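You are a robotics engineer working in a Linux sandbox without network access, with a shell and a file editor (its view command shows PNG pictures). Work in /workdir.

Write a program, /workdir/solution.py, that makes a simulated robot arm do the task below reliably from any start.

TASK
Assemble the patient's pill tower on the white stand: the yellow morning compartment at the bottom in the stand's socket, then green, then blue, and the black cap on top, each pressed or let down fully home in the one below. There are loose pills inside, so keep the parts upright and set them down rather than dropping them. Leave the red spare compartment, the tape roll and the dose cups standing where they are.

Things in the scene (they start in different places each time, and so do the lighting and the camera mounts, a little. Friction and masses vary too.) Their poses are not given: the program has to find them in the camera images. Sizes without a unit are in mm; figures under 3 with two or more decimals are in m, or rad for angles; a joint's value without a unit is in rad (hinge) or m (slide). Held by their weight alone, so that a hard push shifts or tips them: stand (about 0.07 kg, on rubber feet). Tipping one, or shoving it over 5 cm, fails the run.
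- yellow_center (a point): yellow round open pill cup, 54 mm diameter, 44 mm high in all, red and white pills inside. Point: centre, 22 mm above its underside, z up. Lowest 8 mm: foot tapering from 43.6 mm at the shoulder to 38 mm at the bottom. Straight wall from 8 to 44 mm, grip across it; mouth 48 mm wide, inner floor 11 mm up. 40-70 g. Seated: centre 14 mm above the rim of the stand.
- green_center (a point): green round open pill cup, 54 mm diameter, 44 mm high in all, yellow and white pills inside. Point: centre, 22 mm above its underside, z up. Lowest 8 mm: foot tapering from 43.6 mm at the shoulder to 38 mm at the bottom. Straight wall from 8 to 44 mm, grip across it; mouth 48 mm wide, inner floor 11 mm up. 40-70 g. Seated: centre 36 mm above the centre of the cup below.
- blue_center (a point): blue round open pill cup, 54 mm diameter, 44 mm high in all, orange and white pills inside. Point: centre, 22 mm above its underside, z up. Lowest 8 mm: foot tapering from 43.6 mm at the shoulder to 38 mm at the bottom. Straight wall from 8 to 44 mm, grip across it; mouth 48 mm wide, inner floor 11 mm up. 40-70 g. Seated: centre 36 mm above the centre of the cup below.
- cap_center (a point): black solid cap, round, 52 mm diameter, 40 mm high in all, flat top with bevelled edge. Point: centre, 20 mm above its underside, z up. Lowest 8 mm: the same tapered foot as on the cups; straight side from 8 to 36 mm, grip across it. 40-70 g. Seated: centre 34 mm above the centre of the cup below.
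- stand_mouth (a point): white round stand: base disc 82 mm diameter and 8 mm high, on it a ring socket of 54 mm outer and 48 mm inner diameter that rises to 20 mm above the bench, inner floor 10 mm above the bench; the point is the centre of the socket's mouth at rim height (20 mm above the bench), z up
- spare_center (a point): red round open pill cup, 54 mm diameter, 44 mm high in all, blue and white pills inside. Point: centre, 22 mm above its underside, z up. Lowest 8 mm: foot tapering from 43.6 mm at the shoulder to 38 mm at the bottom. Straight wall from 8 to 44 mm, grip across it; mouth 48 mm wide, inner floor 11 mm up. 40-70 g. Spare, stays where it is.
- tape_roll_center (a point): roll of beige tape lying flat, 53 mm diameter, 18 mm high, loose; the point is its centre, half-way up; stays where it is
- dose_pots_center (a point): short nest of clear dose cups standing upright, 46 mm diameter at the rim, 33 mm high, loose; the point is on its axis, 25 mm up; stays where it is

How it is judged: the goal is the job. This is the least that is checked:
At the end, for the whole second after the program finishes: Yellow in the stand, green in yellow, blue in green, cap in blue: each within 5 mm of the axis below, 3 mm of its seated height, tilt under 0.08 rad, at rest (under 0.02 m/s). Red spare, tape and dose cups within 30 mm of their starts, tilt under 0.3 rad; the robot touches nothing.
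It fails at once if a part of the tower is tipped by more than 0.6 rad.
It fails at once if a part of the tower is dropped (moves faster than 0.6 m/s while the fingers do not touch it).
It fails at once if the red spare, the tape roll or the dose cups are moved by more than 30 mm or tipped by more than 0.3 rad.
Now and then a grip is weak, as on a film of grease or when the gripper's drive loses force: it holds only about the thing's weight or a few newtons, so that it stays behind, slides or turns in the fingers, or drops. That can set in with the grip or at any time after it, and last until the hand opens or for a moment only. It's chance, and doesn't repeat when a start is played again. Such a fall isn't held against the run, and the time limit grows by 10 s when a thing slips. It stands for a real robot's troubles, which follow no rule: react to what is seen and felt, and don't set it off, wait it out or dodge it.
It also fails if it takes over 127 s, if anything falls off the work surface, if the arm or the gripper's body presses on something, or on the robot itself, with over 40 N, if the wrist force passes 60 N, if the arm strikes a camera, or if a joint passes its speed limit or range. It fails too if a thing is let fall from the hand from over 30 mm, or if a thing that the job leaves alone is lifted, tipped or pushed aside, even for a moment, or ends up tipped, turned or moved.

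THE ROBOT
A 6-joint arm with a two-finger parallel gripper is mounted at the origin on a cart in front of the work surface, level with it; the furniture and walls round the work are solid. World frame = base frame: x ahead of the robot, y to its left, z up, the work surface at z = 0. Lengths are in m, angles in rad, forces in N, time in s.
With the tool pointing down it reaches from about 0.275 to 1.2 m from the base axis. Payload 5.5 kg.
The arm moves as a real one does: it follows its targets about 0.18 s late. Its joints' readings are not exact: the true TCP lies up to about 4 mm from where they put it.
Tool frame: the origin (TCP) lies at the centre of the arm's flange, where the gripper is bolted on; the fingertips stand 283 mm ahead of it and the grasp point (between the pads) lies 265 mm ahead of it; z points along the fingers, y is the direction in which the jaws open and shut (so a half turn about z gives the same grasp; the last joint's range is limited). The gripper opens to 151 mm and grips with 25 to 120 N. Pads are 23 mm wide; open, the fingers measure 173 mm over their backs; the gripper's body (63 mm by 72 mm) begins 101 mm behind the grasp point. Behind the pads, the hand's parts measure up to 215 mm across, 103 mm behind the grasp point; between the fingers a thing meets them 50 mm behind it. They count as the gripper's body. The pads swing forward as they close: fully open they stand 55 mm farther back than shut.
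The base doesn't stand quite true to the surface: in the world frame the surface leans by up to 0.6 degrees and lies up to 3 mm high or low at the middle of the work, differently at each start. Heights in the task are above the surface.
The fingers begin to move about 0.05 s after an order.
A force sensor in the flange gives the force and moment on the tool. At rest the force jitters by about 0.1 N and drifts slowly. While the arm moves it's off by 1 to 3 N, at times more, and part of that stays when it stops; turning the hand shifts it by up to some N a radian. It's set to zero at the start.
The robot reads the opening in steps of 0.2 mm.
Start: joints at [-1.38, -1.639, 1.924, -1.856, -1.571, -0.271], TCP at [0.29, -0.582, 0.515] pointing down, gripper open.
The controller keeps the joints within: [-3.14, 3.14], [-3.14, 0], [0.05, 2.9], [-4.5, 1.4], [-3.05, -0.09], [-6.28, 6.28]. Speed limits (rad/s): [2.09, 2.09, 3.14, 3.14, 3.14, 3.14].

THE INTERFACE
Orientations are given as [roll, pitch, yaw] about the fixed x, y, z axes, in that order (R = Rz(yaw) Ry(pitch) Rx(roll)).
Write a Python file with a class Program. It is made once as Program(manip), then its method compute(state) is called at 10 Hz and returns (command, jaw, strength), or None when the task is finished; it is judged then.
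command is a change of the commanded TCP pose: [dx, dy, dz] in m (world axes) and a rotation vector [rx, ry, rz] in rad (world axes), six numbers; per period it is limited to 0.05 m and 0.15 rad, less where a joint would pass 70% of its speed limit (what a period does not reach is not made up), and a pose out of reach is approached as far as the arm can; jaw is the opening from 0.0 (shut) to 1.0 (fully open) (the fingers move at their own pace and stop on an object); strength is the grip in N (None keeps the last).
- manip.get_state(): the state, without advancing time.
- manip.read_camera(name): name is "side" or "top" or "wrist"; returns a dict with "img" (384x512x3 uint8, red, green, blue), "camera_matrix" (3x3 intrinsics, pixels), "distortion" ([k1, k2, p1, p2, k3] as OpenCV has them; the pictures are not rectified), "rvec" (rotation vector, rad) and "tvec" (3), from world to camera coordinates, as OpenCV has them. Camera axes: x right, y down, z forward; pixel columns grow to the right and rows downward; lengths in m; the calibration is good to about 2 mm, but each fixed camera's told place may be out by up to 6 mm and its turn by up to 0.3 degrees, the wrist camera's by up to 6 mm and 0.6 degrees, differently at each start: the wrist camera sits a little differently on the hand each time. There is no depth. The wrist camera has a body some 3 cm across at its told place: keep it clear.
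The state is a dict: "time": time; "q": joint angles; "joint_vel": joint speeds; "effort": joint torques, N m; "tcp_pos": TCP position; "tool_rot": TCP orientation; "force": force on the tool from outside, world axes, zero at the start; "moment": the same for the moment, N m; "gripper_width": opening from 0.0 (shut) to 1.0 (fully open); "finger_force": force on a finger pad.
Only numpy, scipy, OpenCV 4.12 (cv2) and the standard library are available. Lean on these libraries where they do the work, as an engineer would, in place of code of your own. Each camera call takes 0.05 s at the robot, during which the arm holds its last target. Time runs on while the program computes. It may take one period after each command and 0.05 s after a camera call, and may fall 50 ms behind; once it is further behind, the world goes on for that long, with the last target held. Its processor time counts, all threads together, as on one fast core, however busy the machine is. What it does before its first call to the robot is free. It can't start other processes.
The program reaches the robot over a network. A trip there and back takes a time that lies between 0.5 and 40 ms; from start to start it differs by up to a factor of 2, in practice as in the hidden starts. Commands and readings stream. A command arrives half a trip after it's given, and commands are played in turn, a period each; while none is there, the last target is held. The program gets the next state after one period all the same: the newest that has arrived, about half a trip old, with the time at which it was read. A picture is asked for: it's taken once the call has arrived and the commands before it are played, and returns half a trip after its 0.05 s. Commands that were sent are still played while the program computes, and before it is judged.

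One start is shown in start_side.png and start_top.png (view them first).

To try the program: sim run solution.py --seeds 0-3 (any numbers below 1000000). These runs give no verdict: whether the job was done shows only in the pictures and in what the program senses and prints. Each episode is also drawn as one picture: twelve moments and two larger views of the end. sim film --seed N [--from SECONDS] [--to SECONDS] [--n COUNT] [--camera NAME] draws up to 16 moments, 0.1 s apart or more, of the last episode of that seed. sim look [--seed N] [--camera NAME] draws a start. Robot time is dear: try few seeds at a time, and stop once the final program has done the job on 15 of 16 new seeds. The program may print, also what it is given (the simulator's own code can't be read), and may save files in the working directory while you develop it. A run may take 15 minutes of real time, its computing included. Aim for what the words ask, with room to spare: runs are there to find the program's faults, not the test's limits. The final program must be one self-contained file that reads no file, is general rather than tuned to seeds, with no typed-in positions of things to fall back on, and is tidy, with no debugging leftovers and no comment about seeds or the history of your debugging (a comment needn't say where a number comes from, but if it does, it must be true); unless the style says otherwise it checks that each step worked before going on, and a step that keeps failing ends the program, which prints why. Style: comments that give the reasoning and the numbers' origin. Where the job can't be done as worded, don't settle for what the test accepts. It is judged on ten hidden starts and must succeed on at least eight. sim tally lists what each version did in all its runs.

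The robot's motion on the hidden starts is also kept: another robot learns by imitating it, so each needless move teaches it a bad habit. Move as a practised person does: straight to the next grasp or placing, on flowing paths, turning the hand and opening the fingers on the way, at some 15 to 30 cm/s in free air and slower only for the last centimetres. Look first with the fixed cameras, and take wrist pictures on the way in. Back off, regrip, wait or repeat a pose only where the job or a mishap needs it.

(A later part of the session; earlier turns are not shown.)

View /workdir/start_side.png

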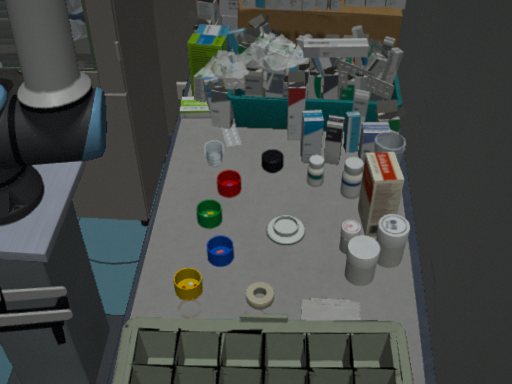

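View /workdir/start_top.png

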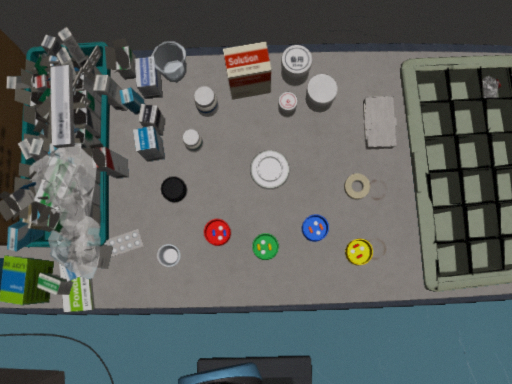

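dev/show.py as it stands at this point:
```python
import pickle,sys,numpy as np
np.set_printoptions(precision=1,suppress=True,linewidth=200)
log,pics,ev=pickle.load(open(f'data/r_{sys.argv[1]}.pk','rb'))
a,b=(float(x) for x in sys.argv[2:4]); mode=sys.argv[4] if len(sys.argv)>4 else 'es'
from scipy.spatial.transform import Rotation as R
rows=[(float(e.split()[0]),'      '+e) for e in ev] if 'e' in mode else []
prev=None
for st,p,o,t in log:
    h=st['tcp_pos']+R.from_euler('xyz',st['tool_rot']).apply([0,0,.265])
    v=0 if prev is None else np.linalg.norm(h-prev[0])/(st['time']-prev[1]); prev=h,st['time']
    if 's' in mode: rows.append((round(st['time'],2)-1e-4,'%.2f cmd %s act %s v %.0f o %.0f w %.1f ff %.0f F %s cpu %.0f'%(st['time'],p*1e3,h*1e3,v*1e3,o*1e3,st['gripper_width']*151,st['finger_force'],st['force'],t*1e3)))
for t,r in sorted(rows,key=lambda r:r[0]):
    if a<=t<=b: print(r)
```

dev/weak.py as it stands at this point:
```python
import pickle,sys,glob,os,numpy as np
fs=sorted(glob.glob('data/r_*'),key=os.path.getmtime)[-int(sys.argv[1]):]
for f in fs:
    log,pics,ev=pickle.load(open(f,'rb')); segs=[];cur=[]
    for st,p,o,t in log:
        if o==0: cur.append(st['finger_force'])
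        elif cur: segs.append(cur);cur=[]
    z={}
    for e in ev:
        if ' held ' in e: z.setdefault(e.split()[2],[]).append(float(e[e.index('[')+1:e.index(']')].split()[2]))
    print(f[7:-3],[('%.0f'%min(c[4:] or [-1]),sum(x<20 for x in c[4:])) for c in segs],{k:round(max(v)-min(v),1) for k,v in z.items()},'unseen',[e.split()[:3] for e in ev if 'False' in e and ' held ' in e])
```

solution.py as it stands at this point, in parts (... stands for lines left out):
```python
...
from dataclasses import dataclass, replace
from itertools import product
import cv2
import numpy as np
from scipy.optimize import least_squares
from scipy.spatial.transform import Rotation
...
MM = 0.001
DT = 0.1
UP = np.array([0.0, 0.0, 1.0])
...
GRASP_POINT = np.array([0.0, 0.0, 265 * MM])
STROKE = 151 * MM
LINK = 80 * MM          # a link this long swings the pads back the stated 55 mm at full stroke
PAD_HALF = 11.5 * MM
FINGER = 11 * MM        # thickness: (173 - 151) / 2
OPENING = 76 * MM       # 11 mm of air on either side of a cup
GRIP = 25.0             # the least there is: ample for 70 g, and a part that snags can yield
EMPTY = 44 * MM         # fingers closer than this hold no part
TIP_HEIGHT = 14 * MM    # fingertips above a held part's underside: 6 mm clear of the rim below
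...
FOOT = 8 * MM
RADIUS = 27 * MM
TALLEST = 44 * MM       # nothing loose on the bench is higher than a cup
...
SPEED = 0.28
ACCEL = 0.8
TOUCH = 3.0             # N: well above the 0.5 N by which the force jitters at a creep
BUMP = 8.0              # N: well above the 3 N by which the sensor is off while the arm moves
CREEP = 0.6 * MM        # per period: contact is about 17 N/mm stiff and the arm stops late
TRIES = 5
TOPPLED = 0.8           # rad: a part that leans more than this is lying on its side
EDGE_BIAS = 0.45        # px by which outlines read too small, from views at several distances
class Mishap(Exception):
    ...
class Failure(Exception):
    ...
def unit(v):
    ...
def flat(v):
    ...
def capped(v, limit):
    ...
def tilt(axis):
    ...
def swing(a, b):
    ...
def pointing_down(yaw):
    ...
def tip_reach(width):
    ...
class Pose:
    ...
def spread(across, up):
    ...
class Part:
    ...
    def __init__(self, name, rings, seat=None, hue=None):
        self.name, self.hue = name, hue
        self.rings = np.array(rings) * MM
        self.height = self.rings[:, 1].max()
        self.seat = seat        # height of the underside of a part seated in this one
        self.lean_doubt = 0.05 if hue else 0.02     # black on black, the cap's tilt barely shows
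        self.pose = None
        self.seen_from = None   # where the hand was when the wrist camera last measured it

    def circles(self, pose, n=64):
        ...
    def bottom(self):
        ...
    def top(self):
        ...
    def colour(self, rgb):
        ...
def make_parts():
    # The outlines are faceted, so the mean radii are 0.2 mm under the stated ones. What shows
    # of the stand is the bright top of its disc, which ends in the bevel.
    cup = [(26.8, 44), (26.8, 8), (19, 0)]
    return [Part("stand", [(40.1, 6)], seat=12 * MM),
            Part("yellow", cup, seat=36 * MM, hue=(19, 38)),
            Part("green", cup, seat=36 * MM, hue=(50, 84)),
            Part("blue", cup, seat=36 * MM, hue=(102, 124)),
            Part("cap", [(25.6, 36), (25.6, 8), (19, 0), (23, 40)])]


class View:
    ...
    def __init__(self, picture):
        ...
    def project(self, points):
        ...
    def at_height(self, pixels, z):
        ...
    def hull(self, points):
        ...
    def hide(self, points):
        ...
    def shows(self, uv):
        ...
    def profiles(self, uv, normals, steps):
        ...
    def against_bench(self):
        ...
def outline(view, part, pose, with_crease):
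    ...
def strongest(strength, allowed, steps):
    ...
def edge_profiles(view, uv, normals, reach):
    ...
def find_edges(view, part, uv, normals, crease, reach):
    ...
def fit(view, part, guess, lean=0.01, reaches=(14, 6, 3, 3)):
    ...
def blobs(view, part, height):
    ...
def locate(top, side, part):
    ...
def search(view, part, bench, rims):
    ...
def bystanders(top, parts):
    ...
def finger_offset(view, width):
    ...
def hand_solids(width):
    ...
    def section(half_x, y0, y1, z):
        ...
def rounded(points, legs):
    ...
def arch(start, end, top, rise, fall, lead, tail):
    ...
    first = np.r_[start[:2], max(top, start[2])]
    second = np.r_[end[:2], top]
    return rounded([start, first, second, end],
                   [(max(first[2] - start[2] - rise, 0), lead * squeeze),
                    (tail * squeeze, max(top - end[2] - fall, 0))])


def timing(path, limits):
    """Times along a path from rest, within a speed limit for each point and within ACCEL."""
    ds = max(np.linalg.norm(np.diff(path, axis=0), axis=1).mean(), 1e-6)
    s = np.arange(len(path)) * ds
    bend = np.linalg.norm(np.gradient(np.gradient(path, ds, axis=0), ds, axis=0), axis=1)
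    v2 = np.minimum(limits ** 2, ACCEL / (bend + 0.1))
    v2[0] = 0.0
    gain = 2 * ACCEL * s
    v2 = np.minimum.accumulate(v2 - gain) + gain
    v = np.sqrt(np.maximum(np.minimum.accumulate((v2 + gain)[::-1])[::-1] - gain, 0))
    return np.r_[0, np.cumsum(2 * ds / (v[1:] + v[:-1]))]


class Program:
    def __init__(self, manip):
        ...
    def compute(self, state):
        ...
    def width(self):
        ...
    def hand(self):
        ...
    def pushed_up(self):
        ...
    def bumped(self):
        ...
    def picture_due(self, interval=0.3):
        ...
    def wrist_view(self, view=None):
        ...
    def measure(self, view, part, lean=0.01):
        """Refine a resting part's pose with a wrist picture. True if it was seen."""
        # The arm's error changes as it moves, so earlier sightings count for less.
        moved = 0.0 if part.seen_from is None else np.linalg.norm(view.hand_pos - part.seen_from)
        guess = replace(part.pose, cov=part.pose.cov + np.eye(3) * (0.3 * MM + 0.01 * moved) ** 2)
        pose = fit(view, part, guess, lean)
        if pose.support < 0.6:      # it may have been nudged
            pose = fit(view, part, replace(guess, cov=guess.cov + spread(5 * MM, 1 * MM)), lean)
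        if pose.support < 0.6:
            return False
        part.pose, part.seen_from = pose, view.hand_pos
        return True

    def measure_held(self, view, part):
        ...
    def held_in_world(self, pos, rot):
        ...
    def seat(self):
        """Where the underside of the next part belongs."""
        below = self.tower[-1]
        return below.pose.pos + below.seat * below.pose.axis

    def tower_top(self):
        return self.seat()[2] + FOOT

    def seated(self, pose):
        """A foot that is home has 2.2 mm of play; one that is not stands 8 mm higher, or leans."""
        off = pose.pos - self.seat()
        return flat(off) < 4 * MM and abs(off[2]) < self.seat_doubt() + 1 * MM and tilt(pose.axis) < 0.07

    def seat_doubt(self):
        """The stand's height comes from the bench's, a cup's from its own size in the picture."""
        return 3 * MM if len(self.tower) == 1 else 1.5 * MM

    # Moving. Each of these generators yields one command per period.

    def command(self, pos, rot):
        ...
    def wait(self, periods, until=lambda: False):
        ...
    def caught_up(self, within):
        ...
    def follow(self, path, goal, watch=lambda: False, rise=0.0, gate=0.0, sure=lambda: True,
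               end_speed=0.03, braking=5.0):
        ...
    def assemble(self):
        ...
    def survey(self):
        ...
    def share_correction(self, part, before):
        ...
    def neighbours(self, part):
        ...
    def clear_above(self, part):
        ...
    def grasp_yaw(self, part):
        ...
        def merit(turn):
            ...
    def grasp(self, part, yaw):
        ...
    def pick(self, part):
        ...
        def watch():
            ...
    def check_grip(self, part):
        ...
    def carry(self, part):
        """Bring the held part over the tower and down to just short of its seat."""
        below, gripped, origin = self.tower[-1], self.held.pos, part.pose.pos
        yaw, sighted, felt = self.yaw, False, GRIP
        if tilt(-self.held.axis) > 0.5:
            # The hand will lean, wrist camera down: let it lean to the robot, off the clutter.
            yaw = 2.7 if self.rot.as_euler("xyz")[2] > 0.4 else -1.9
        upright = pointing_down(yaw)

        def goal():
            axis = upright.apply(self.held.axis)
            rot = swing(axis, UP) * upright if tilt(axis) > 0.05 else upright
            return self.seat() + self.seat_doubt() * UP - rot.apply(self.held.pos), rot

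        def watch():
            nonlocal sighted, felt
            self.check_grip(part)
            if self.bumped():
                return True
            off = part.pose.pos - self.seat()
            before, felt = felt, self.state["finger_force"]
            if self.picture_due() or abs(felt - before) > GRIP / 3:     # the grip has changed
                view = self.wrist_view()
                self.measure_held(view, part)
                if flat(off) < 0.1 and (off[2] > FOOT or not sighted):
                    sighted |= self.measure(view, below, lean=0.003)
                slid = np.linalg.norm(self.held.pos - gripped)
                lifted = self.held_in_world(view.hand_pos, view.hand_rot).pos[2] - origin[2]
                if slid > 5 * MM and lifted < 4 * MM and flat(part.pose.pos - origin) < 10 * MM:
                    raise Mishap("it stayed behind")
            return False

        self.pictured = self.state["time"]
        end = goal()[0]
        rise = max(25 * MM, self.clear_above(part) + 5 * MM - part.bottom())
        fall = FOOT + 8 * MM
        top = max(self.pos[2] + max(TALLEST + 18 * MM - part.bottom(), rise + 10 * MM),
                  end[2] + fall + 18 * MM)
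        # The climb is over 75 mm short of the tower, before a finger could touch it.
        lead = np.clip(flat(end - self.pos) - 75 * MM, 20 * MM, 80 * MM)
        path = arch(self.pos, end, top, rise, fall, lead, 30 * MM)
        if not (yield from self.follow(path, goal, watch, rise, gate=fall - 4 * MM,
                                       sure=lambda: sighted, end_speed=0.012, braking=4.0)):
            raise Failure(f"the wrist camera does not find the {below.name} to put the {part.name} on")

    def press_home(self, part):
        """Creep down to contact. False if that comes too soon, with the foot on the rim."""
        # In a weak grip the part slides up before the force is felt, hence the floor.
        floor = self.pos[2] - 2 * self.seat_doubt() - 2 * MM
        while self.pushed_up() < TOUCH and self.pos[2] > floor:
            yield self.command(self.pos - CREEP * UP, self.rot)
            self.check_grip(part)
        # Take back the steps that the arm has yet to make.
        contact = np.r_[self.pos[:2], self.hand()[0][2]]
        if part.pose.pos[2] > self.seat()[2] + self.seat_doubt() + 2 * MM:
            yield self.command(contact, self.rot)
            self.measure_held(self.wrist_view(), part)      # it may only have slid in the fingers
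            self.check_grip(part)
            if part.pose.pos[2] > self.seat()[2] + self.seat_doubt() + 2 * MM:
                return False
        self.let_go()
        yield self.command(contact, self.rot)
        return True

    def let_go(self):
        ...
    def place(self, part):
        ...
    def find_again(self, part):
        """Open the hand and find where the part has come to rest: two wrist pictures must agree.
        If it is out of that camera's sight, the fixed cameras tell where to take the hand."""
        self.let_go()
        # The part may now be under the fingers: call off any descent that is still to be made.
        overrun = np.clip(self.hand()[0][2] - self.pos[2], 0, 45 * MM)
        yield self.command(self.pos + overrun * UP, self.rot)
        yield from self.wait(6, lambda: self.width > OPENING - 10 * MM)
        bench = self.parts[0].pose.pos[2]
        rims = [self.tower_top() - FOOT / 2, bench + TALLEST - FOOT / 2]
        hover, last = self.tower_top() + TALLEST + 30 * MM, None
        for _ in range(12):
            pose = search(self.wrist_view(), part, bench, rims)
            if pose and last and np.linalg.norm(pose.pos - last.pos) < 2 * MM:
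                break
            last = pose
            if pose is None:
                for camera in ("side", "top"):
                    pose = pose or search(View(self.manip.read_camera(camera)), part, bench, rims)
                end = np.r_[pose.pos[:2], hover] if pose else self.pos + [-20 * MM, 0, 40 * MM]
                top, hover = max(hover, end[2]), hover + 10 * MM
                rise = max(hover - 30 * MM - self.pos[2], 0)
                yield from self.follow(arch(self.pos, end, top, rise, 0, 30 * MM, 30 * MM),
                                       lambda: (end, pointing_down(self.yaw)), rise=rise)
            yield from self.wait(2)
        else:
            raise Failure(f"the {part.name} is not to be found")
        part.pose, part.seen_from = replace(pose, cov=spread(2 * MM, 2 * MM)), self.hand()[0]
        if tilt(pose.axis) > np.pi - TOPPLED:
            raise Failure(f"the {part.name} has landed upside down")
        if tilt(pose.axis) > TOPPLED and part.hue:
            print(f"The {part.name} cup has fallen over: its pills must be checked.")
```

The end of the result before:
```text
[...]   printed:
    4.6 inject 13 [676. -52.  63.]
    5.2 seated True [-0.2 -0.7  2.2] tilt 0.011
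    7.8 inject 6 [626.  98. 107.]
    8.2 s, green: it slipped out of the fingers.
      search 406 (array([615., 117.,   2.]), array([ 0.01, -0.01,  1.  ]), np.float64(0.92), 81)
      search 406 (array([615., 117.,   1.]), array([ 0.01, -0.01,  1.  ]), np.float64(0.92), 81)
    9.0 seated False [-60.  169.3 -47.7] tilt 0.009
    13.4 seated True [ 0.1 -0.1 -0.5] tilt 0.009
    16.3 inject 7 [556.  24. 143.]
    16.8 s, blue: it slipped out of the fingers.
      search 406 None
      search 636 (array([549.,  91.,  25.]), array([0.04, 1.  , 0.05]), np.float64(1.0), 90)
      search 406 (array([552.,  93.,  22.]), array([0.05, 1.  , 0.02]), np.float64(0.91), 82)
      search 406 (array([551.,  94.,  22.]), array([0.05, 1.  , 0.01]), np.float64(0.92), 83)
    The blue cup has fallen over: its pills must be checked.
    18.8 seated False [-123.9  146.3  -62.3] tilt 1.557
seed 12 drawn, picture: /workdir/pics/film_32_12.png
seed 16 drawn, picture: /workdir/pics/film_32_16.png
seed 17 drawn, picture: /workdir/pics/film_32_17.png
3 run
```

```bash
cd /workdir; sim film --seed 12 --from 5.5 --to 12.3 --n 16 --camera wrist; python3 dev/show.py 369787 28.2 40 e;  python3 dev/mk.py; sim run dev/run.py --seeds 18-29 | grep -v 'seated True\|drawn'; python3 dev/weak.py 12
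```

View /workdir/pics/part_3_12.png

```text
picture: /workdir/pics/part_3_12.png
      28.52 held cap True [ 0.1 -0.1 34.1] [0.2 0.2] 0.88 hand [650.3 -29.8 178.6] pic 53
      28.52 meas blue True [658.3 -29.8  86.6] [-1.   1.6] 0.96 hand [650.3 -29.8 178.6] pic 53
      28.67 held cap True [-0.6  1.2 41.1] [33.7  0.8] 0.68 hand [656.6 -29.1 169. ] pic 54
      28.67 meas blue True [658.5 -31.6  86.6] [-1.   1.5] 0.97 hand [656.6 -29.1 169. ] pic 54
      28.82 held cap True [-1.2  0.8 42.6] [33.7  0.7] 0.70 hand [658.5 -29.8 167.8] pic 55
      29.27 meas cap True [656.4 -30.8 136.6] [13.2 -2.2] 0.70 hand [645.9 -29.2 165.7] pic 56
      30.02 meas cap True [653.2 -32.3 135.5] [26.3  4.8] 0.80 hand [645.5 -29.2 175.8] pic 59
      30.38 meas cap True [657.9 -33.  139.1] [26.3  5.4] 0.61 hand [649.9 -30.1 211.3] pic 60
      30.73 meas cap False [657.9 -33.  139.1] [26.3  5.4] 0.61 hand [662.5 -31.4 217.4] pic 61
      31.98 held cap True [-4.2  1.8 36.7] [29.8 -1.4] 0.59 hand [664.9 -31.5 186.3] pic 62
      31.98 meas blue True [657.9 -32.2  86.7] [-0.9  1.4] 0.91 hand [664.9 -31.5 186.3] pic 62
      32.33 held cap True [-6.5  0.7 41.2] [29.9 -2.4] 0.67 hand [656.5 -31.1 195.6] pic 63
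      32.33 meas blue True [658.1 -32.5  86.9] [-0.9  1.4] 0.99 hand [656.5 -31.1 195.6] pic 63
      32.68 held cap True [-4.6  2.1 38.2] [29.  -3.5] 0.67 hand [651.4 -31.5 175.1] pic 64
      32.68 meas blue True [658.2 -32.6  86.9] [-0.9  1.4] 0.60 hand [651.4 -31.5 175.1] pic 64
      35.98 meas cap True [654.6 -42.2 125.7] [ 9.6 55.4] 0.88 hand [658.1 -40.3 205. ] pic 70
      36.33 meas cap True [654.6 -42.3 126.1] [ 9.9 54.6] 0.86 hand [657.4 -36.9 215.1] pic 71
      36.67 meas cap True [654.8 -42.4 127.1] [10.1 54.2] 0.85 hand [656.5 -28.8 207.8] pic 72
      38.02 held cap True [-0.4  4.4 30.4] [ 7.4 -4.8] 0.83 hand [657.5 -27.6 168.3] pic 73
      38.02 meas blue False [658.2 -32.6  86.9] [-0.9  1.4] 0.60 hand [657.5 -27.6 168.3] pic 73
      38.38 held cap True [-0.9  5.  30.1] [ 9.9 -7. ] 0.89 hand [655.4 -27.3 184.2] pic 74
      38.38 meas blue False [658.2 -32.6  86.9] [-0.9  1.4] 0.60 hand [655.4 -27.3 184.2] pic 74
      38.73 held cap True [-0.9  5.3 30.1] [ 9.9 -8.2] 0.93 hand [654.5 -29.  175.1] pic 75
      38.73 meas blue False [658.2 -32.6  86.9] [-0.9  1.4] 0.60 hand [654.5 -29.  175.1] pic 75
      39.08 held cap True [-1.   5.3 30.1] [10.2 -8.1] 0.94 hand [655.5 -29.4 167.2] pic 76
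      39.08 meas blue False [658.2 -32.6  86.9] [-0.9  1.4] 0.60 hand [655.5 -29.4 167.2] pic 76
      39.43 held cap True [-1.   5.3 30.1] [10.2 -8.3] 0.91 hand [655.8 -29.2 166.8] pic 77
      39.43 meas blue False [658.2 -32.6  86.9] [-0.9  1.4] 0.60 hand [655.8 -29.2 166.8] pic 77
      39.78 held cap True [-1.   5.3 29.9] [10.7 -8.2] 0.92 hand [655.8 -29.2 166.8] pic 78
      39.78 meas blue False [658.2 -32.6  86.9] [-0.9  1.4] 0.60 hand [655.8 -29.2 166.8] pic 78
seed 18: ran (24.64 s, 0.08 s of it while the program computed)
  peaks (forces smoothed over 0.04 s; joint_speed as a share of its limit): {'wrist_N': 13.0, 'joint_speed': 0.29}
  printed:
    The tower is complete.
    id 206518 mount [-3.9  1.6 -6.4] pics 38
seed 19: ran (24.18 s, 0.09 s of it while the program computed)
  peaks (forces smoothed over 0.04 s; joint_speed as a share of its limit): {'wrist_N': 14.93, 'joint_speed': 0.22}
  printed:
    The tower is complete.
    id 287624 mount [-2.1 -2.5 -2. ] pics 39
seed 20: ran (24.31 s, 0.08 s of it while the program computed)
  peaks (forces smoothed over 0.04 s; joint_speed as a share of its limit): {'wrist_N': 11.94, 'joint_speed': 0.27}
  printed:
    The tower is complete.
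    id 507385 mount [-0.2  0.8 -4.4] pics 39
seed 21: ran (24.91 s, 0.09 s of it while the program computed)
  peaks (forces smoothed over 0.04 s; joint_speed as a share of its limit): {'wrist_N': 11.15, 'joint_speed': 0.23}
  printed:
    The tower is complete.
    id 614059 mount [ 1.3  1.3 -3. ] pics 41
seed 22: ran (25.91 s, 0.09 s of it while the program computed)
  peaks (forces smoothed over 0.04 s; joint_speed as a share of its limit): {'wrist_N': 13.03, 'joint_speed': 0.24}
  printed:
    The tower is complete.
    id 479045 mount [-3.   1.6 -0.2] pics 41
seed 23: ran (27.64 s, 0.08 s of it while the program computed)
  peaks (forces smoothed over 0.04 s; joint_speed as a share of its limit): {'wrist_N': 9.89, 'joint_speed': 0.25}
  printed:
    20.0 s, cap: it slipped out of the fingers.
      search 406 (array([473., 153.,   0.]), array([0.  , 0.01, 1.  ]), np.float64(0.99), 102)
      search 406 (array([473., 153.,   1.]), array([0.02, 0.01, 1.  ]), np.float64(0.95), 98)
    20.6 seated False [-198.6  197.6 -122. ] tilt 0.019
    The tower is complete.
    id 760482 mount [-2.1  1.5 -6.9] pics 46
seed 24: ran (24.33 s, 0.09 s of it while the program computed)
  peaks (forces smoothed over 0.04 s; joint_speed as a share of its limit): {'wrist_N': 11.23, 'joint_speed': 0.23}
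  printed:
    The tower is complete.
    id 252424 mount [ 4.2 -4.2  0.2] pics 40
seed 25: ran (25.07 s, 0.09 s of it while the program computed)
  peaks (forces smoothed over 0.04 s; joint_speed as a share of its limit): {'wrist_N': 9.22, 'joint_speed': 0.28}
  printed:
    The tower is complete.
    id 674235 mount [-2.4 -3.5 -3. ] pics 40
seed 26: ran (24.64 s, 0.07 s of it while the program computed)
  peaks (forces smoothed over 0.04 s; joint_speed as a share of its limit): {'wrist_N': 15.55, 'joint_speed': 0.24}
  printed:
    The tower is complete.
    id 371336 mount [-5.  -0.8 -4.2] pics 38
seed 27: ran (24.86 s, 0.1 s of it while the program computed)
  peaks (forces smoothed over 0.04 s; joint_speed as a share of its limit): {'wrist_N': 12.4, 'joint_speed': 0.28}
  printed:
    The tower is complete.
    id 701797 mount [-0.5  4.8  0.4] pics 42
seed 28: ran (23.85 s, 0.09 s of it while the program computed)
  peaks (forces smoothed over 0.04 s; joint_speed as a share of its limit): {'wrist_N': 12.46, 'joint_speed': 0.24}
  printed:
    The tower is complete.
    id 433406 mount [ 2.  -1.7  0.9] pics 40
seed 29: ran (24.38 s, 0.08 s of it while the program computed)
  peaks (forces smoothed over 0.04 s; joint_speed as a share of its limit): {'wrist_N': 13.11, 'joint_speed': 0.33}
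  printed:
    The tower is complete.
    id 393282 mount [-4.4  1.1 -5.4] pics 41
12 run
507385 [('26', 0), ('26', 0), ('26', 0), ('26', 0)] {'yellow': 0.9, 'green': 0.1, 'blue': 0.3, 'cap': 0.5} unseen []
206518 [('26', 0), ('26', 0), ('26', 0), ('26', 0)] {'yellow': 0.5, 'green': 0.2, 'blue': 0.5, 'cap': 0.3} unseen []
614059 [('26', 0), ('26', 0), ('26', 0), ('26', 0)] {'yellow': 0.4, 'green': 0.8, 'blue': 0.8, 'cap': 0.1} unseen []
287624 [('26', 0), ('28', 0), ('26', 0), ('26', 0)] {'yellow': 0.4, 'green': 0.2, 'blue': 0.5, 'cap': 0.3} unseen []
479045 [('3', 11), ('26', 0), ('26', 0), ('26', 0)] {'yellow': 0.5, 'green': 0.1, 'blue': 0.4, 'cap': 0.4} unseen []
252424 [('26', 0), ('26', 0), ('26', 0), ('26', 0)] {'yellow': 0.6, 'green': 0.3, 'blue': 0.3, 'cap': 0.2} unseen []
674235 [('26', 0), ('26', 0), ('26', 0), ('26', 0)] {'yellow': 0.4, 'green': 0.1, 'blue': 0.6, 'cap': 0.1} unseen []
760482 [('26', 0), ('26', 0), ('26', 0), ('0', 3), ('26', 0)] {'yellow': 0.6, 'green': 0.3, 'blue': 0.6, 'cap': 0.9} unseen []
701797 [('26', 0), ('26', 0), ('26', 0), ('26', 0)] {'yellow': 0.5, 'green': 0.3, 'blue': 0.7, 'cap': 0.2} unseen []
371336 [('26', 0), ('26', 0), ('26', 0), ('26', 0)] {'yellow': 0.5, 'green': 0.2, 'blue': 0.3, 'cap': 0.3} unseen []
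433406 [('26', 0), ('26', 0), ('26', 0), ('26', 0)] {'yellow': 0.6, 'green': 0.4, 'blue': 0.7, 'cap': 0.1} unseen []
393282 [('26', 0), ('26', 0), ('26', 0), ('26', 0)] {'yellow': 0.9, 'green': 0.4, 'blue': 0.6, 'cap': 0.3} unseen []
```

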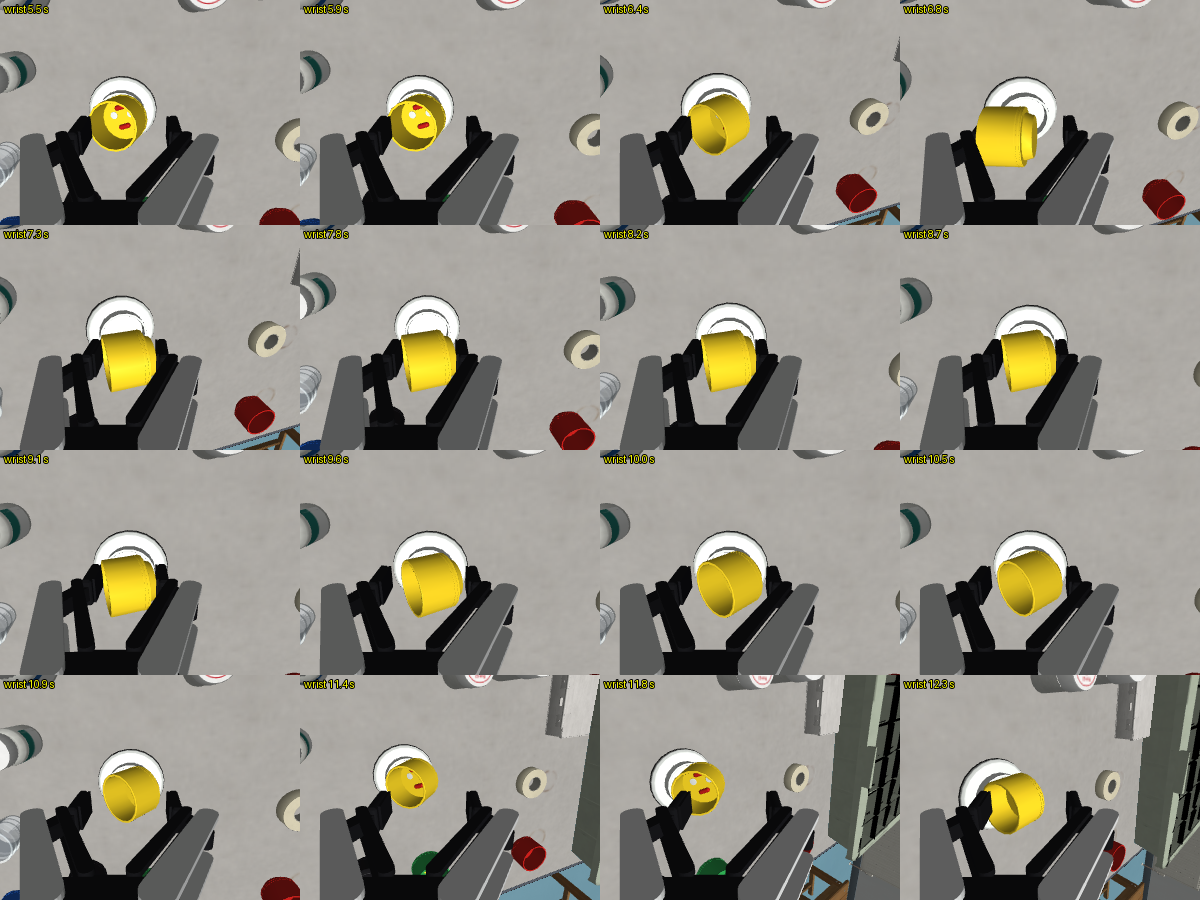

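```bash
cd /workdir; cat > dev/stats.py <<'E'
import pickle,sys,glob,os,numpy as np
np.set_printoptions(precision=1,suppress=True,linewidth=200)
vec=lambda e,k=0:np.array(e.split('[')[k+1].split(']')[0].split(),float)
R={}
for f in sorted(glob.glob('data/r_*'),key=os.path.getmtime)[-int(sys.argv[1]):]:
    log,pics,ev=pickle.load(open(f,'rb'));last={};held={}
    order=['stand','yellow','green','blue','cap'];done=set()
    for e in ev:
        w=e.split();n=w[2]
        if w[1]=='held': held[n]=vec(e)
        elif w[3]=='True':
            if n in held and n not in done and vec(e)[2]>6:
                done.add(n);b=order[order.index(n)-1];seat=last[b][0]+np.r_[last[b][1]/100,1]*(12 if b=='stand' else 36)
                t=float(w[0]);i=max(i for i,l in enumerate(log) if l[2]==0 and l[0]['time']<t)
                cz=log[i+1][0]['tcp_pos'][2]*1e3-265-held[n][2]
                slow=sum(1 for l in log[i-25:i+1] if l[0]['tcp_pos'][2]*1e3-265-held[n][2]<cz+3)
                R.setdefault(n,[]).append([*(vec(e)-seat),np.hypot(*vec(e,1)),cz-seat[2],slow,log[i+1][0]['force'][2]-log[i-4][0]['force'][2]])
            last[n]=(vec(e),vec(e,1))
print('dx dy dz tilt% contact-seat ticks_in_last_3mm F')
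for n,v in R.items(): print(n,'mean',np.mean(v,0),'min',np.min(v,0),'max',np.max(v,0))
E
python3 dev/stats.py 12; python3 dev/show.py 760482 18.8 22.5; sed -n '/^class Program/,$p' solution.py | sed -n '/def pick/,/def check_grip/p'
```

```text
dx dy dz tilt% contact-seat ticks_in_last_3mm F
yellow mean [ 0.7 -0.4  1.2  1.3  0.6  9.2  7.8] min [-0.3 -0.6 -0.7  0.1 -2.4  6.   3.8] max [ 1.  -0.3  2.6  2.1  2.2 12.  13.3]
green mean [ 0.6 -0.3  0.   1.4 -0.2 11.7  8.8] min [ 0.2 -0.5 -0.6  0.5 -0.9  9.   5. ] max [ 1.  -0.1  2.   2.1  2.  16.  12.3]
blue mean [ 0.7 -0.6  0.8  2.   0.5 11.8  7.4] min [ 0.3 -2.  -0.2  1.  -0.7  9.   4.4] max [ 1.2 -0.2  2.   2.9  2.3 15.  11.5]
cap mean [ 0.1 -0.4 -0.8  1.  -1.1 12.4  6.5] min [-0.2 -0.8 -1.9  0.1 -2.6 10.   3.3] max [ 0.5  0.1  0.7  2.6 -0.2 15.   8.4]
18.82 cmd [473.  154.3  30.4] act [473.8 153.6  58.8] v 181 o 76 w 75.9 ff 0 F [-6.   4.2 -0. ] cpu 0
18.93 cmd [473.  154.3  27. ] act [473.1 154.1  45.1] v 137 o 76 w 75.9 ff 0 F [-5.7  5.1 -0.3] cpu 0
19.02 cmd [473.  154.3  27. ] act [473.  154.3  36. ] v 91 o 76 w 75.9 ff 0 F [-6.3  5.2 -0.1] cpu 0
19.12 cmd [473.  154.3  27. ] act [472.9 154.3  30.5] v 55 o 0 w 75.9 ff 0 F [-5.4  4.1 -0.1] cpu 0
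19.23 cmd [473.  154.3  27. ] act [472.9 154.3  28. ] v 25 o 0 w 69.7 ff 0 F [-5.2  4.6  0.2] cpu 0
19.32 cmd [473.  154.3  27. ] act [473.  154.3  27.3] v 8 o 0 w 53.7 ff 1 F [-5.8  5.   1.4] cpu 0
19.43 cmd [473.  154.3  31. ] act [473.4 154.3  27.4] v 5 o 0 w 50.9 ff 25 F [-8.   6.   9.8] cpu 0
19.52 cmd [473.  154.3  43. ] act [473.4 154.3  27.6] v 2 o 0 w 50.7 ff 26 F [-4.6  5.4  0.9] cpu 0
19.62 cmd [472.3 154.3  62.9] act [472.8 154.3  29.6] v 21 o 0 w 51.1 ff 9 F [-5.9  5.2 -1.7] cpu 10
      19.62 held cap True [ 0.8  0.  27.6] [-0.9 -0.1] 0.99 hand [472.8 154.3  30. ] pic 34
19.78 cmd [473.2 153.1  89.8] act [472.9 154.3  40.4] v 68 o 0 w 51.4 ff 1 F [-6.2  5.5 -1.9] cpu 0
19.88 cmd [476.4 149.8 117.3] act [472.5 154.2  53.1] v 127 o 0 w 49.8 ff 0 F [-5.7  6.8 -1.8] cpu 0
19.98 cmd [476.4 149.8 117.3] act [473.2 153.5  74. ] v 209 o 76 w 24.5 ff 0 F [-5.2  5.8 -0.5] cpu 0
20.08 cmd [476.4 149.8 117.3] act [475.6 151.6  97.9] v 242 o 76 w 17.9 ff 0 F [-6.8  5.8  0.7] cpu 0
20.18 cmd [476.4 149.8 117.3] act [476.9 150.4 111.3] v 135 o 76 w 33.9 ff 0 F [-6.5  5.1  2.1] cpu 0
20.28 cmd [476.4 149.8 117.3] act [476.7 150.  115.6] v 43 o 76 w 50.0 ff 0 F [-6.1  5.4  0.2] cpu 0
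20.38 cmd [476.4 149.8 117.3] act [476.5 149.9 116.8] v 13 o 76 w 66.0 ff 0 F [-5.8  4.9  0.1] cpu 13
20.53 cmd [476.4 149.8 117.3] act [476.4 149.8 117.2] v 3 o 76 w 75.9 ff 0 F [-6.   5.   0.1] cpu 0
20.63 cmd [474.3 152.4 116.3] act [476.4 149.8 117.3] v 1 o 76 w 75.9 ff 0 F [-6.3  5.2 -0.1] cpu 16
20.78 cmd [473.4 153.4 109. ] act [476.3 150.  117.3] v 2 o 76 w 75.9 ff 0 F [-6.   5.2  0.4] cpu 0
20.88 cmd [473.4 153.4  93.6] act [475.4 151.2 116.4] v 17 o 76 w 75.9 ff 0 F [-5.6  5.2  1.5] cpu 1
20.98 cmd [473.4 153.5  70.8] act [474.5 152.5 111.9] v 47 o 76 w 75.9 ff 0 F [-5.1  5.1  1.7] cpu 8
      20.98 meas cap True [473.3 153.5   0.6] [1.4 1. ] 0.95 hand [474.5 152.5 111.9] pic 37
21.13 cmd [473.4 153.5  52. ] act [473.7 153.3  97.5] v 97 o 76 w 75.9 ff 0 F [-6.4  5.9  1.6] cpu 0
21.23 cmd [473.4 153.5  40.2] act [474.1 153.4  82.7] v 148 o 76 w 75.9 ff 0 F [-6.3  5.   0.1] cpu 0
21.33 cmd [473.3 153.5  33. ] act [473.8 153.5  64.8] v 179 o 76 w 75.9 ff 0 F [-5.8  4.3  0.1] cpu 0
21.43 cmd [473.3 153.5  28.7] act [473.4 153.5  49.9] v 149 o 76 w 75.9 ff 0 F [-5.9  4.8 -0.4] cpu 1
21.53 cmd [473.3 153.5  27.9] act [473.3 153.5  39.5] v 103 o 76 w 75.9 ff 0 F [-5.1  5.2 -0.3] cpu 0
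21.63 cmd [473.3 153.5  27.9] act [473.2 153.5  32.8] v 67 o 76 w 75.9 ff 0 F [-5.7  4.8 -0.1] cpu 0
21.73 cmd [473.3 153.5  27.9] act [473.2 153.5  29.6] v 32 o 0 w 75.9 ff 0 F [-5.7  5.1  0.4] cpu 0
21.83 cmd [473.3 153.5  27.9] act [473.2 153.5  28.4] v 12 o 0 w 69.7 ff 0 F [-5.2  5.3 -0.2] cpu 0
21.93 cmd [473.3 153.5  27.9] act [473.3 153.6  28. ] v 4 o 0 w 53.7 ff 0 F [-5.6  5.4  0.1] cpu 0
22.03 cmd [473.3 153.5  31.9] act [473.6 153.6  28.2] v 4 o 0 w 50.7 ff 26 F [-7.3  5.8  5.9] cpu 0
22.13 cmd [473.3 153.5  43.9] act [473.5 153.6  28.3] v 2 o 0 w 50.4 ff 26 F [-6.   5.  -0.9] cpu 0
22.23 cmd [473.5 153.4  63.9] act [473.1 153.6  30.5] v 22 o 0 w 50.4 ff 26 F [-5.8  5.2 -1.8] cpu 0
22.33 cmd [474.4 152.3  91.6] act [473.  153.5  38.2] v 77 o 0 w 50.4 ff 26 F [-5.2  6.4 -3.4] cpu 7
      22.33 held cap True [ 0.2  0.  28.4] [-0.8 -0.1] 0.97 hand [473.  153.5  38.2] pic 38
22.48 cmd [477.6 149.  119.2] act [473.6 153.4  58.2] v 133 o 0 w 50.4 ff 26 F [-6.4  5.6 -2.5] cpu 0
    def pick(self, part):
        yaw, sighted = self.grasp_yaw(part), False

        def watch():
            nonlocal sighted
            if self.bumped():
                raise Mishap("the hand met something on the way down")
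            away = self.hand()[0] - self.grasp(part, yaw)[0]
            if flat(away) < 0.1 and (away[2] > 40 * MM or not sighted) and self.picture_due():
                before, first = part.pose.pos, all(p.seen_from is None for p in self.parts)
                if self.measure(self.wrist_view(), part):
                    sighted = True
                    if first:
                        self.share_correction(part, before)

        end, rot = self.grasp(part, yaw)
        across, rise = flat(end - self.pos), 0.0
        tips = tip_reach(OPENING) + PAD_HALF * np.sin(max(tilt(-r.apply(UP)) for r in (rot, self.rot)))
        fall = max(part.top(), TALLEST, self.clear_above(part)) + 8 * MM + tips - end[2]
        if len(self.tower) == 1 and across > 0.25:      # sloping down from the rest pose
            path = rounded([self.pos, end + (fall + 50 * MM) * UP, end], [(0.1, 50 * MM)])
        elif across < 25 * MM and (rot * self.rot.inv()).magnitude() < 0.3:     # already over it
            path = rounded([self.pos, np.r_[end[:2], self.pos[2]], end], [(across, across)])
        else:
            # Up until the fingertips are clear of the tower, and level for the 70 mm past it.
            clear = max(self.tower_top(), TALLEST) + 6 * MM + tips
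            rise = max(clear - self.pos[2], 0)
            top = max(clear + 15 * MM, end[2] + fall + 25 * MM)
            tail = np.clip(flat(end - self.seat()) - 70 * MM, 20 * MM, 0.12)
            path = arch(self.pos, end, top, rise, fall, 30 * MM, tail)
        if not (yield from self.follow(path, lambda: self.grasp(part, yaw), watch, rise,
                                       gate=fall - 4 * MM, sure=lambda: sighted)):
            raise Mishap("it is not where it was seen")

        # The fingers need 0.2 s to reach the part, in which the arm makes up its last 4 mm.
        yield from self.wait(5, lambda: self.caught_up(4 * MM))
        self.opening = 0.0
        yield from self.wait(6, lambda: self.state["finger_force"] > 5 and self.width < 60 * MM)
        if not EMPTY < self.width < 60 * MM:
            raise Mishap(f"the fingers closed to {self.width / MM:.0f} mm, not on the part")
        # The pads centre the part between them and square it up.
        pos, rot = self.hand()
        self.held = replace(part.pose, pos=rot.inv().apply(part.pose.pos - pos) * [1, 0, 1],
                            axis=unit(rot.inv().apply(part.pose.axis) * [1, 0, 1]))

    def check_grip(self, part):
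```

```bash
cd /workdir; python3 - <<'E'
s=open('solution.py').read()
def between(a,b,new):
    global s
    i=s.index(a); j=s.index(b,i) if b else len(s); s=s[:i]+new+s[j:]
def rep(a,b):
    global s
    assert s.count(a)==1,a; s=s.replace(a,b)
between('def arch(','def timing','''def arch(start, end, top, rise, fall, lead, tail, approach=UP):
    """Straight up by `rise`, over at height `top`, and straight down against `approach` for the
    last `fall`. The two bends take `lead` and `tail` of the way across."""
    first = np.r_[start[:2], max(top, start[2])]
    second = end + (top - end[2]) / approach[2] * approach
    squeeze = min(1.0, flat(second - first) / (lead + tail))
    return rounded([start, first, second, end],
                   [(max(first[2] - start[2] - rise, 0), lead * squeeze),
                    (tail * squeeze, max(np.linalg.norm(second - end) - fall, 0))])


''')
between('''    def pick(self''','''        def watch():''','''    def way_to(self, part, end, rot):
        """The path to a grasp, and the lengths of its straight first and last stretches."""
        lean = max(tilt(-r.apply(UP)) for r in (rot, self.rot))
        tips = tip_reach(OPENING) + (OPENING / 2 + FINGER) * np.sin(lean)
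        fall = max(part.top(), TALLEST, self.clear_above(part)) + 8 * MM + tips - end[2]
        across = flat(end - self.pos)
        if len(self.tower) == 1 and across > 0.25 and self.pos[2] > 0.2:    # down from the rest pose
            return rounded([self.pos, end + (fall + 50 * MM) * UP, end], [(0.1, 50 * MM)]), 0.0, fall
        if (rot * self.rot.inv()).magnitude() < 0.1 and lean < 0.1 and (
                across < 8 * MM or (across < 40 * MM and self.pos[2] > end[2] + fall + 10 * MM)):
            corner = np.r_[end[:2], self.pos[2]]                            # already over it
            return rounded([self.pos, corner, end], [(across, 10 * MM)]), 0.0, fall
        # Up until the fingertips are clear of the tower, and level for the 70 mm past it.
        clear = max(self.tower_top(), TALLEST) + 6 * MM + tips
        rise = max(clear - self.pos[2], 0)
        top = max(clear + 15 * MM, end[2] + fall + 25 * MM)
        tail = np.clip(flat(end - self.seat()) - 70 * MM, 20 * MM, 0.12)
        approach = -rot.apply(UP) if tilt(part.pose.axis) < TOPPLED else UP
        fall /= approach[2]
        return arch(self.pos, end, top, rise, fall, 30 * MM, tail, approach), rise, fall

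    def pick(self, part):
        yaw, sighted = self.grasp_yaw(part), False

''')
between('''        across, rise = flat(end - self.pos), 0.0''','''        if not (yield from self.follow(path, lambda: self.grasp''','''        flange = end - rot.apply(GRASP_POINT)
        if tilt(-rot.apply(UP)) > 0.6 and (flange[0] > 0.76 or flange[1] > 0.22):
            # Tall goods, whose heights are not known, line the back and the left of the bench.
            raise Failure(f"the {part.name} lies so that the wrist would have to lean into the clutter")
        path, rise, fall = self.way_to(part, end, rot)
''')
rep('''        moved = 0.0 if part.seen_from is None else np.linalg.norm(view.hand_pos - part.seen_from)
        guess = replace(part.pose, cov=part.pose.cov + np.eye(3) * (0.3 * MM + 0.01 * moved) ** 2)
''','''        moved = 0.0 if part.seen_from is None else np.linalg.norm(view.eye - part.seen_from)
        doubt = spread(0.3 * MM + 0.01 * moved, 0.1 * MM + 0.003 * moved)
        guess = replace(part.pose, cov=part.pose.cov + doubt)
''')
rep("part.pose, part.seen_from = pose, view.hand_pos","part.pose, part.seen_from = pose, view.eye")
rep("# where the hand was when the wrist camera last measured it","# where the wrist camera was when it last measured the part")
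rep('''            pose = search(self.wrist_view(), part, bench, rims)
''','''            view = self.wrist_view()
            pose = search(view, part, bench, rims)
''')
rep("spread(2 * MM, 2 * MM)), self.hand()[0]","spread(2 * MM, 2 * MM)), view.eye")
rep("if flat(off) < 0.1 and (off[2] > FOOT or not sighted):","if flat(off) < 75 * MM and (off[2] > FOOT or not sighted):")
rep("[(25.6, 36), (25.6, 8)","[(25.5, 36), (25.5, 8)")
rep('''The outlines are faceted, so the mean radii are 0.2 mm under the stated ones. What shows
    # of the stand is the bright top of its disc, which ends in the bevel.''','''The radii are those that the pictures show, a little under the stated ones: the outlines
    # are faceted, and what shows of the stand is the bright top of its disc, up to the bevel.''')
between('    def seated(','    def seat_doubt','''    def too_high(self, pose):
        """A foot that has caught on the rim stands 8 mm too high."""
        return pose.pos[2] - self.seat()[2] > self.seat_doubt() + 2.5 * MM

    def seated(self, pose):
        """A foot that is home has 2.2 mm of play; one that is not stands high, or leans."""
        off = pose.pos - self.seat()
        return flat(off) < 4 * MM and off[2] > -5 * MM and not self.too_high(pose) and tilt(pose.axis) < 0.07

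''')
s=s.replace("if part.pose.pos[2] > self.seat()[2] + self.seat_doubt() + 2 * MM:","if self.too_high(part.pose):")
rep("end_speed=0.012, braking=4.0","end_speed=0.018, braking=4.0")
open('solution.py','w').write(s)
E
python3 dev/mk.py mix; sim run dev/run.py --seeds 12,13,30,31,32,33 | grep -v drawn
```

```text
seed 12: ran (64.28 s, 20.31 s of it while the program computed)
  peaks (forces smoothed over 0.04 s; joint_speed as a share of its limit): {'wrist_N': 15.32, 'joint_speed': 0.24}
  printed:
    4.5 inject 12 [652. -32.  76.]
    5.0 s, yellow: it slipped out of the fingers.
      search 406 (array([650., -23.,  16.]), array([0.13, 0.26, 0.96]), np.float64(0.96), 94)
      search 406 (array([650., -23.,  16.]), array([0.13, 0.26, 0.96]), np.float64(0.96), 94)
    5.6 seated False [-5.2  7.   3.6] tilt 0.293
    9.6 seated True [ 1.3 -0.3  1.7] tilt 0.012
    11.7 inject 1 [495. -41.  30.]
    12.1 s, green: it stayed behind.
      search 406 (array([496., -41.,  -1.]), array([-0.01,  0.  ,  1.  ]), np.float64(0.96), 106)
      search 406 (array([496., -41.,  -1.]), array([-0.01,  0.  ,  1.  ]), np.float64(0.97), 107)
    12.6 seated False [-159.2  -23.3  -49.7] tilt 0.006
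    16.2 seated True [ 0.2 -0.1  0.1] tilt 0.014
    18.8 inject 1 [466. 160.  30.]
    19.2 s, blue: it stayed behind.
      search 406 (array([467., 160.,  -2.]), array([-0.01, -0.  ,  1.  ]), np.float64(0.94), 103)
      search 406 (array([467., 160.,  -1.]), array([-0.01,  0.  ,  1.  ]), np.float64(0.96), 105)
    19.7 seated False [-188.   178.3  -86.3] tilt 0.010
    24.0 seated True [ 1.  -0.4  0.4] tilt 0.020
    27.4 inject 11 [628.  -5. 185.]
    27.9 s, cap: it slipped out of the fingers.
      search 406 None
      search 636 None
      search 652 None
      search 406 None
      search 636 None
      search 652 None
      search 406 None
      search 636 None
      search 652 None
      search 406 None
      search 636 None
      search 652 None
      search 406 None
      search 636 None
      search 652 None
      search 406 None
      search 636 None
      search 652 None
      search 406 None
      search 636 None
      search 652 None
      search 406 None
      search 636 None
      search 652 None
      search 406 None
      search 636 None
      search 652 None
      search 406 None
      search 636 None
      search 652 None
      search 406 None
      search 636 None
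      search 652 None
      search 406 None
      search 636 None
      search 652 (array([859., 149., 130.]), array([-0.19, -0.51,  0.84]), np.float64(0.68), 61)
    Stopped: the cap is not to be found.
    id 590980 mount [ 1.7 -0.1 -5.8] pics 88
seed 13: ran (35.33 s, 0.25 s of it while the program computed)
  peaks (forces smoothed over 0.04 s; joint_speed as a share of its limit): {'wrist_N': 15.85, 'joint_speed': 0.4}
  printed:
    5.6 inject 18 [661. -53.  42.]
    6.0 seated True [ 0.9 -0.6  0.2] tilt 0.011
    9.4 inject 12 [658. -52. 102.]
    10.1 seated False [-8.9 -3.   3.7] tilt 0.352
    10.1 s, green: it is not seated.
      search 406 (array([650., -58.,  52.]), array([0.4 , 0.03, 0.92]), np.float64(1.0), 90)
      search 406 (array([650., -58.,  52.]), array([0.4 , 0.03, 0.91]), np.float64(1.0), 90)
    10.6 seated False [-11.3  -3.6   4.7] tilt 0.417
    14.7 seated True [ 0.7 -0.2  0.1] tilt 0.011
    19.1 inject 16 [660. -58. 138.]
    20.0 seated False [-7.8 -2.9  3.6] tilt 0.296
    20.0 s, blue: it is not seated.
      search 406 (array([652., -61.,  87.]), array([0.28, 0.1 , 0.95]), np.float64(1.0), 107)
      search 406 (array([652., -60.,  87.]), array([0.28, 0.11, 0.95]), np.float64(0.99), 106)
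    20.4 seated False [-8.1 -2.9  3.6] tilt 0.303
    24.3 seated True [ 0.6 -0.4  0.3] tilt 0.017
    27.5 inject 9 [ 624. -175.  184.]
    28.0 s, cap: it slipped out of the fingers.
      search 406 (array([ 621., -200.,    2.]), array([-0.01,  0.01,  1.  ]), np.float64(0.95), 99)
      search 406 (array([ 621., -200.,    2.]), array([-0.  ,  0.01,  1.  ]), np.float64(0.97), 101)
    28.6 seated False [ -37.6 -141.4 -117.6] tilt 0.006
    33.3 seated True [ 0.2 -0.6 -0. ] tilt 0.009
    The tower is complete.
    id 199300 mount [-0.3  4.1 -4.2] pics 70
seed 30: ran (12.69 s, 0.11 s of it while the program computed)
  peaks (forces smoothed over 0.04 s; joint_speed as a share of its limit): {'wrist_N': 38.35, 'joint_speed': 0.23}
  printed:
    4.3 inject 11 [633. -81.  82.]
    4.8 s, yellow: it slipped out of the fingers.
      search 406 (array([633., -65.,  13.]), array([-0.03,  0.28,  0.96]), np.float64(0.97), 97)
      search 406 (array([633., -65.,  13.]), array([-0.03,  0.28,  0.96]), np.float64(0.95), 95)
    5.4 seated False [-1.1  9.6  0.9] tilt 0.290
    Stopped: the wrist camera does not find the stand to put the yellow on.
    id 479003 mount [-3.6  0.4  0.2] pics 25
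seed 31: ran (42.86 s, 0.47 s of it while the program computed)
  peaks (forces smoothed over 0.04 s; joint_speed as a share of its limit): {'wrist_N': 23.31, 'joint_speed': 0.44}
  printed:
    4.1 inject 9 [608. -75.  87.]
    4.6 s, yellow: it slipped out of the fingers.
      search 406 None
      search 636 (array([ 538., -140.,   15.]), array([-0.16, -0.58,  0.8 ]), np.float64(0.88), 79)
      search 406 (array([ 513., -146.,   24.]), array([ 0.9 , -0.44, -0.04]), np.float64(0.88), 102)
      search 406 (array([ 513., -146.,   24.]), array([ 0.9 , -0.44, -0.02]), np.float64(0.83), 96)
    The yellow cup has fallen over: its pills must be checked.
    6.8 seated False [-104.7  -81.5   12.8] tilt 1.588
    16.3 seated True [ 0.7 -0.1 -0. ] tilt 0.034
    21.6 inject 1 [477. 145.  30.]
    22.0 s, green: it stayed behind.
      search 406 (array([478., 144.,  -1.]), array([-0.01,  0.01,  1.  ]), np.float64(0.98), 107)
      search 406 (array([478., 144.,  -1.]), array([-0.01,  0.01,  1.  ]), np.float64(0.98), 107)
    22.6 seated False [-138.2  206.2  -50.2] tilt 0.010
    26.6 seated True [ 0.  -0.3 -0.1] tilt 0.013
    30.7 inject 18 [614. -62. 114.]
    31.1 seated True [ 0.7 -0.4  1.4] tilt 0.023
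    35.1 inject 14 [596. -85. 186.]
    35.6 s, cap: it slipped out of the fingers.
      search 406 (array([ 534., -184.,   -2.]), array([0.03, 0.01, 1.  ]), np.float64(1.0), 66)
      search 406 (array([ 534., -184.,   -2.]), array([0.03, 0.01, 1.  ]), np.float64(1.0), 67)
    36.2 seated False [ -79.7 -120.1 -123.4] tilt 0.031
    40.8 seated True [-0.2  0.1  1.5] tilt 0.005
    The tower is complete.
    id 487980 mount [ 1.9  5.6 -2. ] pics 79
seed 32: ran (37.91 s, 0.53 s of it while the program computed)
  peaks (forces smoothed over 0.04 s; joint_speed as a share of its limit): {'wrist_N': 39.92, 'joint_speed': 0.46}
  printed:
    3.0 inject 1 [ 469. -247.   32.]
    3.4 s, yellow: it stayed behind.
      search 406 (array([ 469., -247.,    0.]), array([-0.,  0.,  1.]), np.float64(0.96), 107)
      search 406 (array([ 469., -247.,    0.]), array([-0.01,  0.  ,  1.  ]), np.float64(0.96), 107)
    3.9 seated False [-183.9 -148.6  -10.8] tilt 0.007
    8.1 seated True [ 0.9 -0.5  1.5] tilt 0.011
    10.8 inject 7 [553. -69. 112.]
    11.2 s, green: it slipped out of the fingers.
      search 406 None
      search 636 (array([527., -27.,  51.]), array([ 0.08, -0.38,  0.92]), np.float64(0.94), 85)
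      search 406 (array([526., -22.,  22.]), array([-0.14,  0.99, -0.03]), np.float64(0.93), 84)
      search 406 (array([526., -22.,  22.]), array([-0.14,  0.99, -0.03]), np.float64(0.93), 84)
    The green cup has fallen over: its pills must be checked.
    13.3 seated False [-125.9   81.9  -27.2] tilt 1.597
    20.6 seated True [1.3 1.3 1.1] tilt 0.022
    26.4 inject 16 [ 653. -104.  119.]
    27.1 seated True [-0.1 -0.3  2.2] tilt 0.015
    29.4 inject 1 [ 606. -241.   29.]
    30.2 s, cap: it slipped out of the fingers.
      search 406 (array([ 607., -242.,    4.]), array([ 0.02, -0.  ,  1.  ]), np.float64(1.0), 90)
      search 406 (array([ 607., -242.,    4.]), array([0.02, 0.  , 1.  ]), np.float64(1.0), 90)
    30.9 seated False [ -44.9 -137.1 -118.2] tilt 0.021
    35.9 seated True [ 0.5  0.1 -1.9] tilt 0.018
    The tower is complete.
    id 379726 mount [-0.3 -0.4 -4.7] pics 72
seed 33: ran (44.38 s, 0.51 s of it while the program computed)
  peaks (forces smoothed over 0.04 s; joint_speed as a share of its limit): {'wrist_N': 32.85, 'joint_speed': 0.5}
  printed:
    5.5 inject 12 [620.  -3.  89.]
    5.9 s, yellow: it slipped out of the fingers.
      search 406 (array([599.,  16.,  -3.]), array([0.01, 0.01, 1.  ]), np.float64(0.98), 79)
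      search 406 (array([599.,  16.,  -3.]), array([0.01, 0.01, 1.  ]), np.float64(0.96), 78)
    6.5 seated False [-50.1  50.3 -12.1] tilt 0.013
    10.8 seated True [0.4 0.  0.3] tilt 0.003
    13.5 inject 5 [ 607. -236.   94.]
    13.9 s, green: it slipped out of the fingers.
      search 406 (array([ 607., -245.,   -2.]), array([0., 0., 1.]), np.float64(0.99), 89)
      search 406 (array([ 607., -245.,   -1.]), array([0., 0., 1.]), np.float64(0.99), 88)
    14.6 seated False [ -42.4 -207.9  -46.9] tilt 0.004
    18.8 seated True [ 0.4 -0.2  0.2] tilt 0.003
    21.7 inject 7 [531. -44. 139.]
    22.1 s, blue: it slipped out of the fingers.
      search 406 None
      search 636 (array([471., -99.,   9.]), array([ 0.39, -0.34,  0.86]), np.float64(0.81), 73)
      search 406 (array([491., -84.,  21.]), array([-0.42, -0.91, -0.01]), np.float64(0.87), 78)
      search 406 (array([492., -84.,  22.]), array([-0.42, -0.91, -0.04]), np.float64(0.87), 78)
    The blue cup has fallen over: its pills must be checked.
    24.4 seated False [-158.7  -46.8  -60. ] tilt 1.608
    32.1 seated True [ 0.6 -0.6  2. ] tilt 0.014
    37.6 inject 1 [523.  50.  30.]
    38.0 s, cap: it stayed behind.
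      search 406 (array([523.,  50.,  -1.]), array([0.01, 0.  , 1.  ]), np.float64(0.98), 103)
      search 406 (array([523.,  50.,  -1.]), array([0.01, 0.  , 1.  ]), np.float64(0.97), 101)
    38.6 seated False [-130.    88.8 -119.7] tilt 0.008
    42.3 seated True [-0.2 -0.6  0.5] tilt 0.004
    The tower is complete.
    id 233163 mount [ 4.6  0.7 -0.6] pics 80
6 run
```

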